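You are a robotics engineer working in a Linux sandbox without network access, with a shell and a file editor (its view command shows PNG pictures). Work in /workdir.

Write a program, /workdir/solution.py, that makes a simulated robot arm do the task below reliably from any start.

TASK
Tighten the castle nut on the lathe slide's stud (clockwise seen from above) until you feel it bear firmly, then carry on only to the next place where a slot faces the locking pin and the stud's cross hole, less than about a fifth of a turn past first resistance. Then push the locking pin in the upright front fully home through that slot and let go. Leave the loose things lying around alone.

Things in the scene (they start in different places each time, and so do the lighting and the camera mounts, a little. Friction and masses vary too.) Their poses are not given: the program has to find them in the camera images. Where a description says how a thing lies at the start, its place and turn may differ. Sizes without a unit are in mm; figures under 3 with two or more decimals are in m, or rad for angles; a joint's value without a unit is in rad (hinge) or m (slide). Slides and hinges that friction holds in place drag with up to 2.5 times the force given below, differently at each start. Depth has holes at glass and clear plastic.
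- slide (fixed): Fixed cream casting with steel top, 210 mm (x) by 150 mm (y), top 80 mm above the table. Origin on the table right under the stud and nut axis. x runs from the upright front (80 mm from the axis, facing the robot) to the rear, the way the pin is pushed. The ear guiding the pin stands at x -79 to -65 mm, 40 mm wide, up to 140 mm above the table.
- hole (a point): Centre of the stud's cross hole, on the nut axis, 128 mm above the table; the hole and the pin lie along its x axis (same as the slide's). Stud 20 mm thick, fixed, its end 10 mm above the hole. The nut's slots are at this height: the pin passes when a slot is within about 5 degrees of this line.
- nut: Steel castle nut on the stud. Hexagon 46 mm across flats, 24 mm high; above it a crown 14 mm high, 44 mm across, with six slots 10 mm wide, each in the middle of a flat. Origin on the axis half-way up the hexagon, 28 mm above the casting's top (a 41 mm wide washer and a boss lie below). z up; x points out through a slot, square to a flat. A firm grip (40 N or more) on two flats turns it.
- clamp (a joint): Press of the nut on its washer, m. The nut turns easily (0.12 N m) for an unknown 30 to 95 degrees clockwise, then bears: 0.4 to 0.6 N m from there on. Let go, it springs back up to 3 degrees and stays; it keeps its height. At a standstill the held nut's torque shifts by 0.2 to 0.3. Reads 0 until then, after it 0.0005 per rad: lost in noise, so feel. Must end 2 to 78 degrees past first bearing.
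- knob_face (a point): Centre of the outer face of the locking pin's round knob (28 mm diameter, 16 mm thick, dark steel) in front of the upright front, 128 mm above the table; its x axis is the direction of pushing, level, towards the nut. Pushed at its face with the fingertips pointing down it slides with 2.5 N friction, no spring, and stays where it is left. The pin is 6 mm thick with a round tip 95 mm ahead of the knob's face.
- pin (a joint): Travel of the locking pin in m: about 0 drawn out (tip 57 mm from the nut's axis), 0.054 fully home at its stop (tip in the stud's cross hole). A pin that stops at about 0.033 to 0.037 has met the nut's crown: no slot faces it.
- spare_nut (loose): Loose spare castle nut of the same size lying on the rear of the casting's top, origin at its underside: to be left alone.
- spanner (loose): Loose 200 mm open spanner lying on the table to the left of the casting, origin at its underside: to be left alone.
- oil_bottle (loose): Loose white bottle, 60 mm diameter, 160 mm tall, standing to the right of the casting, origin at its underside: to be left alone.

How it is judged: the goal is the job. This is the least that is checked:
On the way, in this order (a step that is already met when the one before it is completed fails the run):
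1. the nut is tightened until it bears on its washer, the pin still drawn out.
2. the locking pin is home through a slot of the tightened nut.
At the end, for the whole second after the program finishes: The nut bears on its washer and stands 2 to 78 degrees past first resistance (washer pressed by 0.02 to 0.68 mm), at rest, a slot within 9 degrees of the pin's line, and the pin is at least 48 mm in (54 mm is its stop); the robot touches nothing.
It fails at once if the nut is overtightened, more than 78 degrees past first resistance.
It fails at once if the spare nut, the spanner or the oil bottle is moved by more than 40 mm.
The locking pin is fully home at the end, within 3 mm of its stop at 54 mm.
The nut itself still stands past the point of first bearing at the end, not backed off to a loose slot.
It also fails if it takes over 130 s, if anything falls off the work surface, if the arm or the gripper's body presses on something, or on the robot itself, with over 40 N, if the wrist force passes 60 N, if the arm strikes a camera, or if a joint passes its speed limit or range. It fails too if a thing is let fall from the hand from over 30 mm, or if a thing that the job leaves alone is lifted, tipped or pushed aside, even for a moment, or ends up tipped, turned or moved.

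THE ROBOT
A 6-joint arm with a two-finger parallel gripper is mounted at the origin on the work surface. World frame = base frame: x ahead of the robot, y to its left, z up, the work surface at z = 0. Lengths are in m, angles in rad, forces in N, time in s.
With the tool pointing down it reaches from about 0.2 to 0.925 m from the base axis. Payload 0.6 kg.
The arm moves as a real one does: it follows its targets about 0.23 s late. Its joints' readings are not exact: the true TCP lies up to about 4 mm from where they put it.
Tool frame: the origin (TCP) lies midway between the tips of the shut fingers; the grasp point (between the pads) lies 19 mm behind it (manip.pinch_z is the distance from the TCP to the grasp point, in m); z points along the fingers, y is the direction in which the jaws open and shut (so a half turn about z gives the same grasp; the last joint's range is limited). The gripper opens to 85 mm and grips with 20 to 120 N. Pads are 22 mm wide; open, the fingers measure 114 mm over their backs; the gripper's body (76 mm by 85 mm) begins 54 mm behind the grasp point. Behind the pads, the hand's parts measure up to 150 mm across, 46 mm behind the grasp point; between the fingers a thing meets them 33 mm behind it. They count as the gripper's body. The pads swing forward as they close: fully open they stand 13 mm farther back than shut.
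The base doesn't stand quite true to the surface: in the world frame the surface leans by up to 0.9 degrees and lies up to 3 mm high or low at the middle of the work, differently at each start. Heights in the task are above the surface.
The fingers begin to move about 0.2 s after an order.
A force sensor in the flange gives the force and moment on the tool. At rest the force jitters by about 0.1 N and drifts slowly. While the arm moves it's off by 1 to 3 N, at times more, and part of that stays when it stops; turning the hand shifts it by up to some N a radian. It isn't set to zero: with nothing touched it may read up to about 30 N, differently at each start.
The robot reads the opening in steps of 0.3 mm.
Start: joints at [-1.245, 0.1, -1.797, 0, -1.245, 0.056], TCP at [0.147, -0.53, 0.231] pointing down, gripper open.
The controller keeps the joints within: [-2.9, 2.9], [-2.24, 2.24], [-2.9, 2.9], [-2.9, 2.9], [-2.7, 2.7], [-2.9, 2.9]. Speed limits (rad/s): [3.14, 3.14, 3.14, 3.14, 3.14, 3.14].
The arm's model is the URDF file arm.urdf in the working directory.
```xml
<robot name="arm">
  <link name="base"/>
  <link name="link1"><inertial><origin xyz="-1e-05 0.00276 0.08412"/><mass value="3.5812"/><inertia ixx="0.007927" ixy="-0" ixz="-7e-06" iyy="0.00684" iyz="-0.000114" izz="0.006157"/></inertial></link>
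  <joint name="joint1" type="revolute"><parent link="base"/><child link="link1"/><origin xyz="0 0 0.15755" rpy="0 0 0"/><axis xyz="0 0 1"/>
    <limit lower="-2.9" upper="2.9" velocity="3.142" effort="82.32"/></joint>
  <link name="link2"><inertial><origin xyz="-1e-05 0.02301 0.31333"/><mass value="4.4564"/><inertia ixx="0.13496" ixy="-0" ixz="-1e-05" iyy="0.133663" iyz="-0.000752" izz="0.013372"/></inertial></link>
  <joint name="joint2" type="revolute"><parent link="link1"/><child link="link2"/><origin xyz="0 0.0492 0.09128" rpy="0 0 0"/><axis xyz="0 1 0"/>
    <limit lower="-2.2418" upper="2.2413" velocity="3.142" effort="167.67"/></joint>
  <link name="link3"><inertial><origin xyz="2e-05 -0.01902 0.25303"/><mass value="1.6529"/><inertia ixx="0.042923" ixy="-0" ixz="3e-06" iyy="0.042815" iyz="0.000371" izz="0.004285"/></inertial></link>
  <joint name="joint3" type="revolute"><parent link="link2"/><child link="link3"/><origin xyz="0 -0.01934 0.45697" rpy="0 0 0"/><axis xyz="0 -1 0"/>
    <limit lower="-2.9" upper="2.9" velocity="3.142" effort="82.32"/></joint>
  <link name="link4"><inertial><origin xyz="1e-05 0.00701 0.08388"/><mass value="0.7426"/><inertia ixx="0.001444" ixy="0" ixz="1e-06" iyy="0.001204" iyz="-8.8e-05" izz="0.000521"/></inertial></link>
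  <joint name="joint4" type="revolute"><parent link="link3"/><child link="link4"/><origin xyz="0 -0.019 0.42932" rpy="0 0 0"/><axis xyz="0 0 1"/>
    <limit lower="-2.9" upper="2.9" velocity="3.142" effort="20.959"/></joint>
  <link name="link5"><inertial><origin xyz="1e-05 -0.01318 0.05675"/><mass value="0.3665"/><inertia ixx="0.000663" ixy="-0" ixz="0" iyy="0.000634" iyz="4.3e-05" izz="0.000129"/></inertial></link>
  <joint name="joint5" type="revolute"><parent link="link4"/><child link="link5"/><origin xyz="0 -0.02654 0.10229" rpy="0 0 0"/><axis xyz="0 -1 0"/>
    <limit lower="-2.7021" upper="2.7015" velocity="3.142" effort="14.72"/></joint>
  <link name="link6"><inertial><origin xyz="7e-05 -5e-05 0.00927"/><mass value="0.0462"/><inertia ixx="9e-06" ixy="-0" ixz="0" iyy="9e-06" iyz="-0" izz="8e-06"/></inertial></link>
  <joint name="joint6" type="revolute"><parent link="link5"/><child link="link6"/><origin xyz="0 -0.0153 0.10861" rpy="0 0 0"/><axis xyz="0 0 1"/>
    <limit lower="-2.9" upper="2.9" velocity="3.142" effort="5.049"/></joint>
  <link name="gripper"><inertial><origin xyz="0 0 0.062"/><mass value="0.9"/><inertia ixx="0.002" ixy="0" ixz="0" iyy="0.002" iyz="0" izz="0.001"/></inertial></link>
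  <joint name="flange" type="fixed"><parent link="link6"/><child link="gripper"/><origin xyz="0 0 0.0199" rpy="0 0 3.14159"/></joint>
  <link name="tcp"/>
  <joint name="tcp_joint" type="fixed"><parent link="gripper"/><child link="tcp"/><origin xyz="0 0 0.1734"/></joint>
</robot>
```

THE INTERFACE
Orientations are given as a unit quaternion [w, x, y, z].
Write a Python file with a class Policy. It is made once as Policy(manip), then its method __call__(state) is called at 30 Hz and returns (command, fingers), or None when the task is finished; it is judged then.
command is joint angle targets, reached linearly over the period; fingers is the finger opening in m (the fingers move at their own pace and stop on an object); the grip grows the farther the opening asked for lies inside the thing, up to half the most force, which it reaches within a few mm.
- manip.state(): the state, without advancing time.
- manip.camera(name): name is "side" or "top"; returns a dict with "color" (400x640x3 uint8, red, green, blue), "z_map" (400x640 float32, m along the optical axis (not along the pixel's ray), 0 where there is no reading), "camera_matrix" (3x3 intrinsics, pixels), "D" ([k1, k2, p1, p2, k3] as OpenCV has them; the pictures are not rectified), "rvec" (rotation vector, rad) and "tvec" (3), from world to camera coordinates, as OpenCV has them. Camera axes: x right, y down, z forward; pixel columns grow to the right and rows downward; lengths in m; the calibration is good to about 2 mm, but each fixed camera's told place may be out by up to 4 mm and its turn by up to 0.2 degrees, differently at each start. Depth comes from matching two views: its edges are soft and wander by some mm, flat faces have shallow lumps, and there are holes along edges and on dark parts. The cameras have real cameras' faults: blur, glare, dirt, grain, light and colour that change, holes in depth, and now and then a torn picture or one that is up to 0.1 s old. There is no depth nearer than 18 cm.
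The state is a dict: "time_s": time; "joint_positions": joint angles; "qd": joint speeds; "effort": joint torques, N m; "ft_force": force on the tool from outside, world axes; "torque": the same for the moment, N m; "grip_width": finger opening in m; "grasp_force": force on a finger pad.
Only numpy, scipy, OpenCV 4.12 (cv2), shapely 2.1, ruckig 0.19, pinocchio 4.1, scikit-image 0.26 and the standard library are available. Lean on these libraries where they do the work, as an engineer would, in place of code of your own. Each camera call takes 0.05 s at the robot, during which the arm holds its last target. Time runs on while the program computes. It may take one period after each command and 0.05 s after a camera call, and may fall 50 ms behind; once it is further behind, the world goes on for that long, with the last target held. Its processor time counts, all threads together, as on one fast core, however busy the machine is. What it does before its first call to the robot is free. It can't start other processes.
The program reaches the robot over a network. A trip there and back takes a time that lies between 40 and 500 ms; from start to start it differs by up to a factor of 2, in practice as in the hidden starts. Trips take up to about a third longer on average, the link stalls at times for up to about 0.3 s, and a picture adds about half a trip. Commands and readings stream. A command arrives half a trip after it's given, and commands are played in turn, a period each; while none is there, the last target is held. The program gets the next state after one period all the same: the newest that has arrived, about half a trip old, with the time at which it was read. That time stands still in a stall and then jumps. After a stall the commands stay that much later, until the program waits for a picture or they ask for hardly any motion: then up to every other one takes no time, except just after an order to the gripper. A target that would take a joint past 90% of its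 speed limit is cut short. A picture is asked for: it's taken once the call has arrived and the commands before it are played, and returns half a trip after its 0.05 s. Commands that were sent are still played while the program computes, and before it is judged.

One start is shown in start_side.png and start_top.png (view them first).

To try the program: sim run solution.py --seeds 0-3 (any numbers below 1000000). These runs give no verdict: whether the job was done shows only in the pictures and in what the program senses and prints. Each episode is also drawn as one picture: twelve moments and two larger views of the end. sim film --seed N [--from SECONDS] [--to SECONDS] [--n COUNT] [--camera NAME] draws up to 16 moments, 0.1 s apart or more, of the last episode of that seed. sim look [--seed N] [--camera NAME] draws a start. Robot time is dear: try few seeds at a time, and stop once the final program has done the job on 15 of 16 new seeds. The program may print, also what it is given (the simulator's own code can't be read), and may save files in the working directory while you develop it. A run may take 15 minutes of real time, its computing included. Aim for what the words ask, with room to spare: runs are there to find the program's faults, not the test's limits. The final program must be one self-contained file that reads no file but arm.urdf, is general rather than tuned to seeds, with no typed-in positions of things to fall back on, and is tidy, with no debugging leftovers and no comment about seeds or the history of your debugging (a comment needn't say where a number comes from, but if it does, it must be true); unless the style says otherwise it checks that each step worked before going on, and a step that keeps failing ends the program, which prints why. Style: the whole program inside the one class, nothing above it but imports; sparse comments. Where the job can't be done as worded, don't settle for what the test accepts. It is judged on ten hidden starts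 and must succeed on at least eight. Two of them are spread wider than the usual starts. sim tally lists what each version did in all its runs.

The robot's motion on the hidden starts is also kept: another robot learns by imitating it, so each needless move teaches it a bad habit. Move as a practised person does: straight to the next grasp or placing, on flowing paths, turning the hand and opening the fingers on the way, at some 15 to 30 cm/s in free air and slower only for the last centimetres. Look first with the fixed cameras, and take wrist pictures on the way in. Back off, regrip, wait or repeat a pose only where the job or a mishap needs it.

View /workdir/start_side.png

View /workdir/start_top.png

```bash
cd /workdir; ls -la; sim --help; cat arm.urdf | head -50; nproc; which python python3
```

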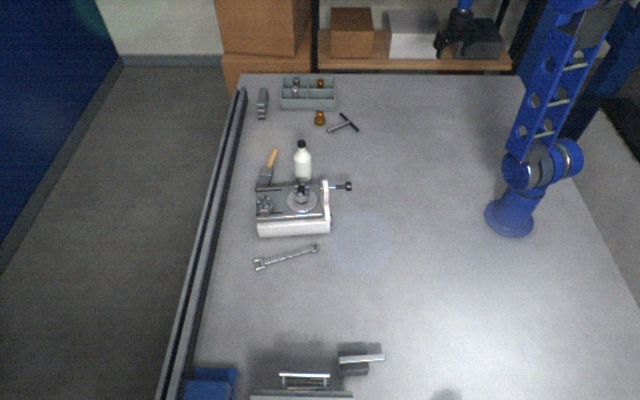

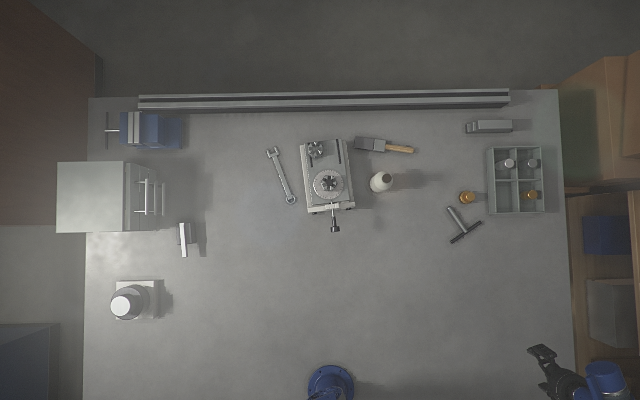

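```text
total 680
drwxr-xr-x  3 agent agent   4096 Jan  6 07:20 .
drwxr-xr-x 23 root  root    4096 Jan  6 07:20 ..
-rw-r--r--  1 agent agent   3026 Jan  1  1970 arm.urdf
drwxr-xr-x  2 agent agent   4096 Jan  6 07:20 pics
-rw-r--r--  1 agent agent 382791 Jan  1  1970 start_side.png
-rw-r--r--  1 agent agent 293371 Jan  1  1970 start_top.png
usage: sim [-h] {run,look,film,tally} ...

positional arguments:
  {run,look,film,tally}

options:
  -h, --help            show this help message and exit
<robot name="arm">
  <link name="base"/>
  <link name="link1"><inertial><origin xyz="-1e-05 0.00276 0.08412"/><mass value="3.5812"/><inertia ixx="0.007927" ixy="-0" ixz="-7e-06" iyy="0.00684" iyz="-0.000114" izz="0.006157"/></inertial></link>
  <joint name="joint1" type="revolute"><parent link="base"/><child link="link1"/><origin xyz="0 0 0.15755" rpy="0 0 0"/><axis xyz="0 0 1"/>
    <limit lower="-2.9" upper="2.9" velocity="3.142" effort="82.32"/></joint>
  <link name="link2"><inertial><origin xyz="-1e-05 0.02301 0.31333"/><mass value="4.4564"/><inertia ixx="0.13496" ixy="-0" ixz="-1e-05" iyy="0.133663" iyz="-0.000752" izz="0.013372"/></inertial></link>
  <joint name="joint2" type="revolute"><parent link="link1"/><child link="link2"/><origin xyz="0 0.0492 0.09128" rpy="0 0 0"/><axis xyz="0 1 0"/>
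    <limit lower="-2.2418" upper="2.2413" velocity="3.142" effort="167.67"/></joint>
  <link name="link3"><inertial><origin xyz="2e-05 -0.01902 0.25303"/><mass value="1.6529"/><inertia ixx="0.042923" ixy="-0" ixz="3e-06" iyy="0.042815" iyz="0.000371" izz="0.004285"/></inertial></link>
  <joint name="joint3" type="revolute"><parent link="link2"/><child link="link3"/><origin xyz="0 -0.01934 0.45697" rpy="0 0 0"/><axis xyz="0 -1 0"/>
    <limit lower="-2.9" upper="2.9" velocity="3.142" effort="82.32"/></joint>
  <link name="link4"><inertial><origin xyz="1e-05 0.00701 0.08388"/><mass value="0.7426"/><inertia ixx="0.001444" ixy="0" ixz="1e-06" iyy="0.001204" iyz="-8.8e-05" izz="0.000521"/></inertial></link>
  <joint name="joint4" type="revolute"><parent link="link3"/><child link="link4"/><origin xyz="0 -0.019 0.42932" rpy="0 0 0"/><axis xyz="0 0 1"/>
    <limit lower="-2.9" upper="2.9" velocity="3.142" effort="20.959"/></joint>
  <link name="link5"><inertial><origin xyz="1e-05 -0.01318 0.05675"/><mass value="0.3665"/><inertia ixx="0.000663" ixy="-0" ixz="0" iyy="0.000634" iyz="4.3e-05" izz="0.000129"/></inertial></link>
  <joint name="joint5" type="revolute"><parent link="link4"/><child link="link5"/><origin xyz="0 -0.02654 0.10229" rpy="0 0 0"/><axis xyz="0 -1 0"/>
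    <limit lower="-2.7021" upper="2.7015" velocity="3.142" effort="14.72"/></joint>
  <link name="link6"><inertial><origin xyz="7e-05 -5e-05 0.00927"/><mass value="0.0462"/><inertia ixx="9e-06" ixy="-0" ixz="0" iyy="9e-06" iyz="-0" izz="8e-06"/></inertial></link>
  <joint name="joint6" type="revolute"><parent link="link5"/><child link="link6"/><origin xyz="0 -0.0153 0.10861" rpy="0 0 0"/><axis xyz="0 0 1"/>
    <limit lower="-2.9" upper="2.9" velocity="3.142" effort="5.049"/></joint>
  <link name="gripper"><inertial><origin xyz="0 0 0.062"/><mass value="0.9"/><inertia ixx="0.002" ixy="0" ixz="0" iyy="0.002" iyz="0" izz="0.001"/></inertial></link>
  <joint name="flange" type="fixed"><parent link="link6"/><child link="gripper"/><origin xyz="0 0 0.0199" rpy="0 0 3.14159"/></joint>
  <link name="tcp"/>
  <joint name="tcp_joint" type="fixed"><parent link="gripper"/><child link="tcp"/><origin xyz="0 0 0.1734"/></joint>
</robot>4
/bin/python
/bin/python3
```

```bash
cd /workdir; for c in run look film tally; do sim $c --help; done; ls pics; python -c "
import cv2
for n,b in (('top',(280,120,400,250)),('side',(240,130,370,260))):
    im=cv2.imread(f'start_{n}.png'); c=im[b[1]:b[3],b[0]:b[2]]
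    cv2.imwrite(f'/tmp/{n}.png',cv2.resize(c,None,fx=7,fy=7,interpolation=cv2.INTER_CUBIC))
"; python -c "import matplotlib; print(matplotlib.__version__)"; pip list 2>/dev/null
```

View /tmp/top.png

View /tmp/side.png

```text
usage: sim run [-h] [--seeds SEEDS] [--film] program

positional arguments:
  program

options:
  -h, --help     show this help message and exit
  --seeds SEEDS
  --film
usage: sim look [-h] [--seed SEED] [--camera CAMERA]

options:
  -h, --help       show this help message and exit
  --seed SEED
  --camera CAMERA
usage: sim film [-h] [--seed SEED] [--from START] [--to STOP] [--n N]
                [--camera CAMERA]

options:
  -h, --help       show this help message and exit
  --seed SEED
  --from START
  --to STOP
  --n N
  --camera CAMERA
usage: sim tally [-h] [program]

positional arguments:
  program

options:
  -h, --help  show this help message and exit
Traceback (most recent call last):
  File "<string>", line 1, in <module>
    import matplotlib; print(matplotlib.__version__)
    ^^^^^^^^^^^^^^^^^
ModuleNotFoundError: No module named 'matplotlib'
```

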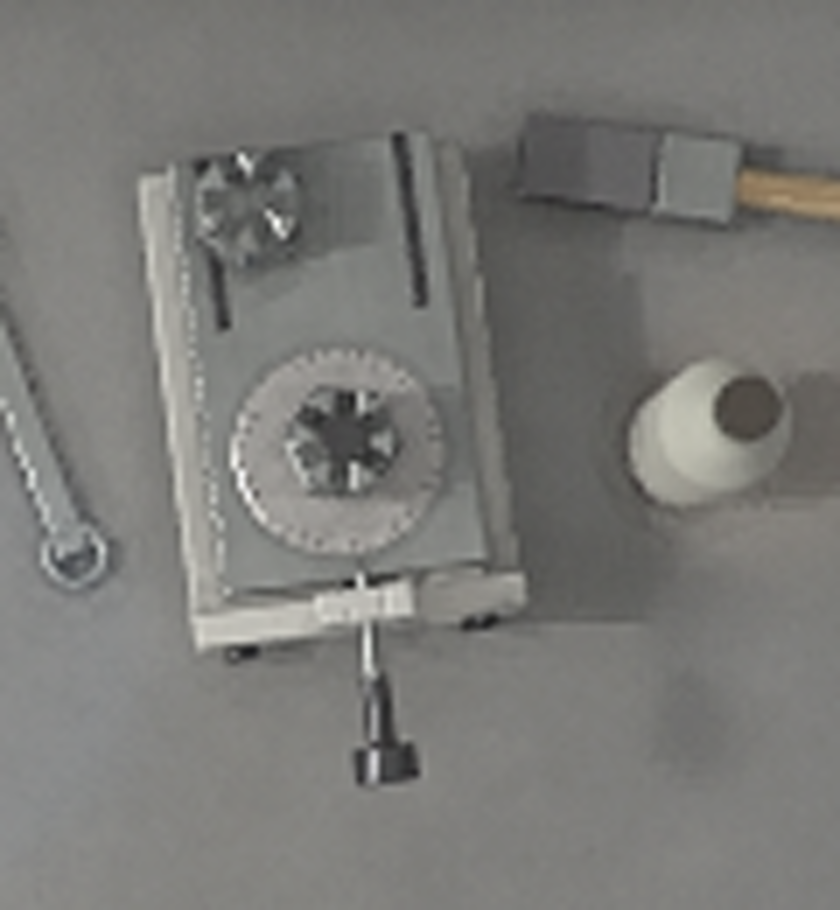

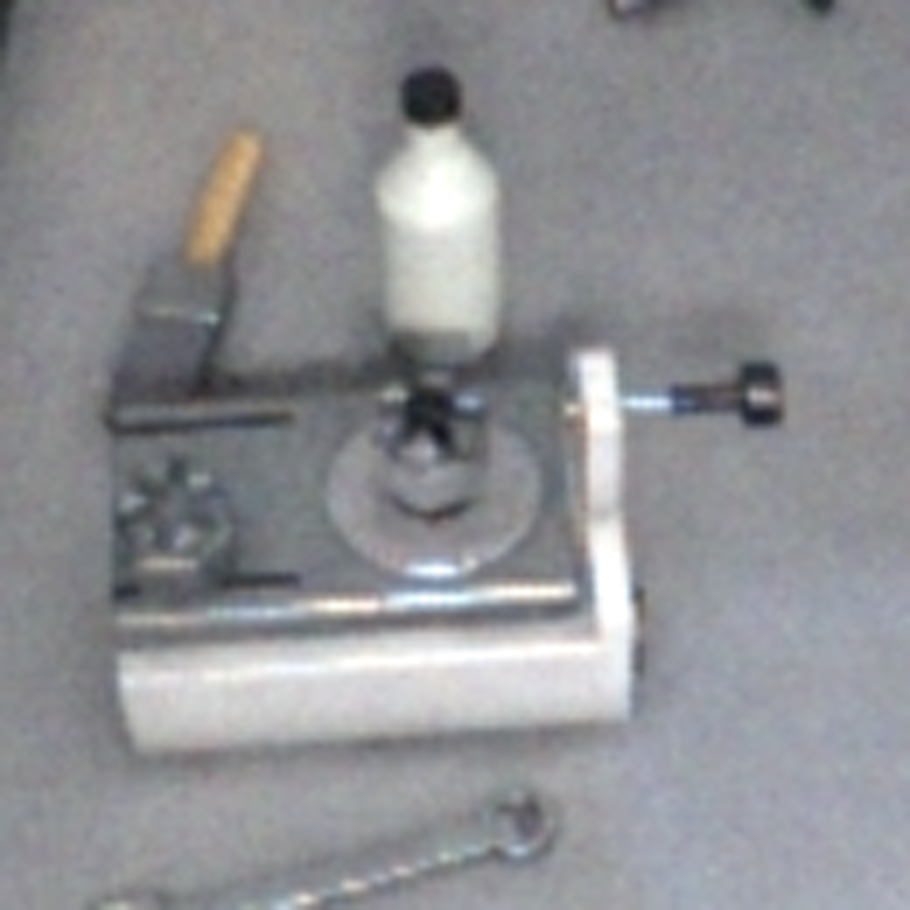

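```bash
cd /workdir; mkdir -p data; cat > probe.py <<'E'
import numpy as np, pickle, os, time
class Policy:
    def __init__(s, manip):
        s.m=manip
        print([a for a in dir(manip) if not a.startswith('_')], manip.pinch_z)
        s.n=0; s.log=[]
    def __call__(s, st):
        s.log.append(st)
        if s.n==0:
            print(st)
            s.pics=[]
            for k in range(3):
                for c in ('top','side'):
                    s.pics.append((c,s.m.camera(c))); print(c,s.m.state()['time_s'])
        s.n+=1
        if s.n>10:
            i=len(os.listdir('data'))
            pickle.dump((s.pics,s.log),open(f'data/p{i:02d}_{int(time.time()*1000)%100000}.pkl','wb'))
            return None
        return s.log[0]['joint_positions'],0.085
E
time sim run probe.py --seeds 0-7; ls data pics
```

```text
seed 0: ran (7.32 s)
  peaks (forces smoothed over 0.04 s; joint_speed as a share of its limit): {'wrist_N': 0.02, 'joint_speed': 0.0}
  printed:
    ['Unreachable', 'camera', 'pinch_z', 'state'] 0.0187
    {'time_s': 0.0, 'joint_positions': array([-1.24459804e+00,  9.98138543e-02, -1.79843334e+00,  6.84041327e-05,
           -1.24475699e+00,  5.63972756e-02]), 'qd': array([ 0.00136335, -0.00101111, -0.00346372, -0.0016148 , -0.00230695,
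            0.00035946]), 'effort': array([-5.46890617e-02, -1.88164855e+01,  1.40573018e+01, -4.74667655e-01,
            3.44037141e-02,  3.08260751e-03]), 'ft_force': array([  3.7114462 ,   6.87962124, -11.50717648]), 'torque': array([ 0.23852708, -0.01946617,  0.06664937]), 'grasp_force': 0.0, 'grip_width': 0.085408}
    top 0.5917
    side 1.4667
    top 2.425
    side 3.2917
    top 4.1833
    side 5.05
seed 1: ran (6.81 s)
  peaks (forces smoothed over 0.04 s; joint_speed as a share of its limit): {'wrist_N': 0.02, 'joint_speed': 0.0}
  printed:
    ['Unreachable', 'camera', 'pinch_z', 'state'] 0.0187
    {'time_s': 0.0, 'joint_positions': array([-1.24461003e+00,  1.00320222e-01, -1.79711826e+00,  5.82893800e-05,
           -1.24475672e+00,  5.64004971e-02]), 'qd': array([-0.00054003,  0.00056124, -0.00231905, -0.00038531,  0.0029117 ,
            0.00248382]), 'effort': array([ 2.05831407e-01, -1.68445705e+01,  1.48595249e+01, -4.45866681e-01,
            3.65793360e-02,  7.18891531e-03]), 'ft_force': array([ 0.95437691, -6.73948418, -2.97216303]), 'torque': array([0.02860691, 0.00244389, 0.0237181 ]), 'grasp_force': 0.0, 'grip_width': 0.085408}
    top 0.55
    side 1.225
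    top 2.2083
    side 3.0
    top 3.825
    side 4.6167
seed 2: ran (6.97 s)
  peaks (forces smoothed over 0.04 s; joint_speed as a share of its limit): {'wrist_N': 0.03, 'joint_speed': 0.0}
  printed:
    ['Unreachable', 'camera', 'pinch_z', 'state'] 0.0187
    {'time_s': 0.0, 'joint_positions': array([-1.24459206e+00,  9.98152435e-02, -1.79843474e+00,  7.01840895e-05,
           -1.24475893e+00,  5.64016514e-02]), 'qd': array([-0.00079426, -0.00136995,  0.00128484,  0.00125069,  0.00246096,
           -0.00182757]), 'effort': array([-1.15314843e-01, -1.88084621e+01,  1.40632979e+01, -4.81296109e-01,
            3.70919122e-02, -5.52785654e-03]), 'ft_force': array([-0.27976411, -2.41939768, -9.92330096]), 'torque': array([ 0.04448834, -0.14981875,  0.03712429]), 'grasp_force': 0.0, 'grip_width': 0.085408}
    top 0.5667
    side 1.4
    top 2.2167
    side 3.1083
    top 3.8583
    side 4.7333
seed 3: ran (6.76 s)
  peaks (forces smoothed over 0.04 s; joint_speed as a share of its limit): {'wrist_N': 0.03, 'joint_speed': 0.0}
  printed:
    ['Unreachable', 'camera', 'pinch_z', 'state'] 0.0187
    {'time_s': 0.0, 'joint_positions': array([-1.24458675e+00,  9.98124757e-02, -1.79711902e+00,  7.50394618e-05,
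           -1.24475203e+00,  5.63999012e-02]), 'qd': array([-0.00169859,  0.00136855,  0.0003776 ,  0.00156262, -0.0003939 ,
           -0.00192264]), 'effort': array([-2.54189596e-01, -1.90592140e+01,  1.48306576e+01, -4.89157282e-01,
            2.56473083e-02, -1.07811380e-03]), 'ft_force': array([3.30223063, 0.11286741, 0.55477645]), 'torque': array([-0.01326561, -0.04067384,  0.03522723]), 'grasp_force': 0.0, 'grip_width': 0.085408}
    top 0.575
    side 1.3083
    top 2.2333
    side 3.0
    top 3.7417
    side 4.575
seed 4: ran (7.23 s)
  peaks (forces smoothed over 0.04 s; joint_speed as a share of its limit): {'wrist_N': 0.03, 'joint_speed': 0.0}
  printed:
    ['Unreachable', 'camera', 'pinch_z', 'state'] 0.0187
    {'time_s': 0.0, 'joint_positions': array([-1.24460759e+00,  9.98128876e-02, -1.79711820e+00,  6.17734054e-05,
           -1.24475465e+00,  5.63998807e-02]), 'qd': array([-0.00017963,  0.00065367, -0.00095447, -0.00142897, -0.00141368,
            0.00058892]), 'effort': array([ 1.64295630e-01, -1.90315454e+01,  1.48382504e+01, -4.48955004e-01,
            1.72496641e-02, -4.20972906e-03]), 'ft_force': array([-8.3615667 , -0.8140969 , -2.46328794]), 'torque': array([-0.04041403,  0.22843903,  0.08230749]), 'grasp_force': 0.0, 'grip_width': 0.085408}
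    top 0.6333
    side 1.5417
    top 2.3417
    side 3.1333
    top 3.9667
    side 4.9833
seed 5: ran (6.27 s)
  peaks (forces smoothed over 0.04 s; joint_speed as a share of its limit): {'wrist_N': 0.02, 'joint_speed': 0.0}
  printed:
    ['Unreachable', 'camera', 'pinch_z', 'state'] 0.0187
    {'time_s': 0.0, 'joint_positions': array([-1.24459451e+00,  9.98115683e-02, -1.79711833e+00,  6.70511221e-05,
           -1.24476365e+00,  5.63983948e-02]), 'qd': array([ 0.00093717,  0.00313694, -0.00191478, -0.00259706,  0.00241196,
            0.00026961]), 'effort': array([-9.30945673e-02, -1.87580946e+01,  1.49090500e+01, -4.71742211e-01,
            3.80899488e-02,  3.56825106e-03]), 'ft_force': array([ 1.46871245, -8.05339862, -1.61285791]), 'torque': array([-0.56227243, -0.05470179, -0.2529053 ]), 'grasp_force': 0.0, 'grip_width': 0.085408}
    top 0.5667
    side 1.2833
    top 1.975
    side 2.7167
    top 3.3583
    side 4.1417
seed 6: ran (6.71 s)
  peaks (forces smoothed over 0.04 s; joint_speed as a share of its limit): {'wrist_N': 0.03, 'joint_speed': 0.0}
  printed:
    ['Unreachable', 'camera', 'pinch_z', 'state'] 0.0187
    {'time_s': 0.0, 'joint_positions': array([-1.24460845e+00,  9.98133673e-02, -1.79843358e+00,  6.01977347e-05,
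           -1.24475672e+00,  5.64015352e-02]), 'qd': array([-1.37829967e-03,  2.54020132e-03, -2.00507994e-04, -1.37541865e-03,
           -7.84295345e-05,  7.70420983e-04]), 'effort': array([ 1.45827766e-01, -1.88899719e+01,  1.40421204e+01, -4.42258869e-01,
            3.84580308e-02,  3.43591788e-03]), 'ft_force': array([-3.48636631,  9.235601  ,  1.0071091 ]), 'torque': array([ 0.28675303,  0.12551648, -0.25032527]), 'grasp_force': 0.0, 'grip_width': 0.085408}
    top 0.525
    side 1.4167
    top 2.2083
    side 3.0083
    top 3.775
    side 4.5667
seed 7: ran (5.78 s)
  peaks (forces smoothed over 0.04 s; joint_speed as a share of its limit): {'wrist_N': 0.04, 'joint_speed': 0.0}
  printed:
    ['Unreachable', 'camera', 'pinch_z', 'state'] 0.0187
    {'time_s': 0.0, 'joint_positions': array([-1.24459110e+00,  9.98154724e-02, -1.79843612e+00,  7.06234507e-05,
           -1.24475741e+00,  5.63984031e-02]), 'qd': array([-0.00125781,  0.00014064,  0.00030662,  0.00063838,  0.00267243,
           -0.0021088 ]), 'effort': array([-1.96945921e-01, -1.87990598e+01,  1.40580851e+01, -4.72456132e-01,
            3.16386308e-02, -1.06770581e-02]), 'ft_force': array([ 1.95687809, -6.47119937,  0.68637891]), 'torque': array([-0.14213002, -0.05660977, -0.06655575]), 'grasp_force': 0.0, 'grip_width': 0.085408}
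    top 0.5
    side 1.2167
    top 1.8417
    side 2.5167
    top 3.1167
    side 3.7417
seed 0 drawn, picture: /workdir/pics/film_8_0.png
seed 1 drawn, picture: /workdir/pics/film_8_1.png
seed 2 drawn, picture: /workdir/pics/film_8_2.png
seed 3 drawn, picture: /workdir/pics/film_8_3.png
seed 4 drawn, picture: /workdir/pics/film_8_4.png
seed 5 drawn, picture: /workdir/pics/film_8_5.png
seed 6 drawn, picture: /workdir/pics/film_8_6.png
seed 7 drawn, picture: /workdir/pics/film_8_7.png
8 run
data:
p00_99056.pkl
p01_99243.pkl
p02_99355.pkl
p03_99787.pkl
p04_9852.pkl
p05_10142.pkl
p06_10478.pkl
p07_10832.pkl

pics:
film_8_0.png
film_8_1.png
film_8_2.png
film_8_3.png
film_8_4.png
film_8_5.png
film_8_6.png
film_8_7.png

real	0m28.446s
user	0m0.041s
sys	0m0.004s
```

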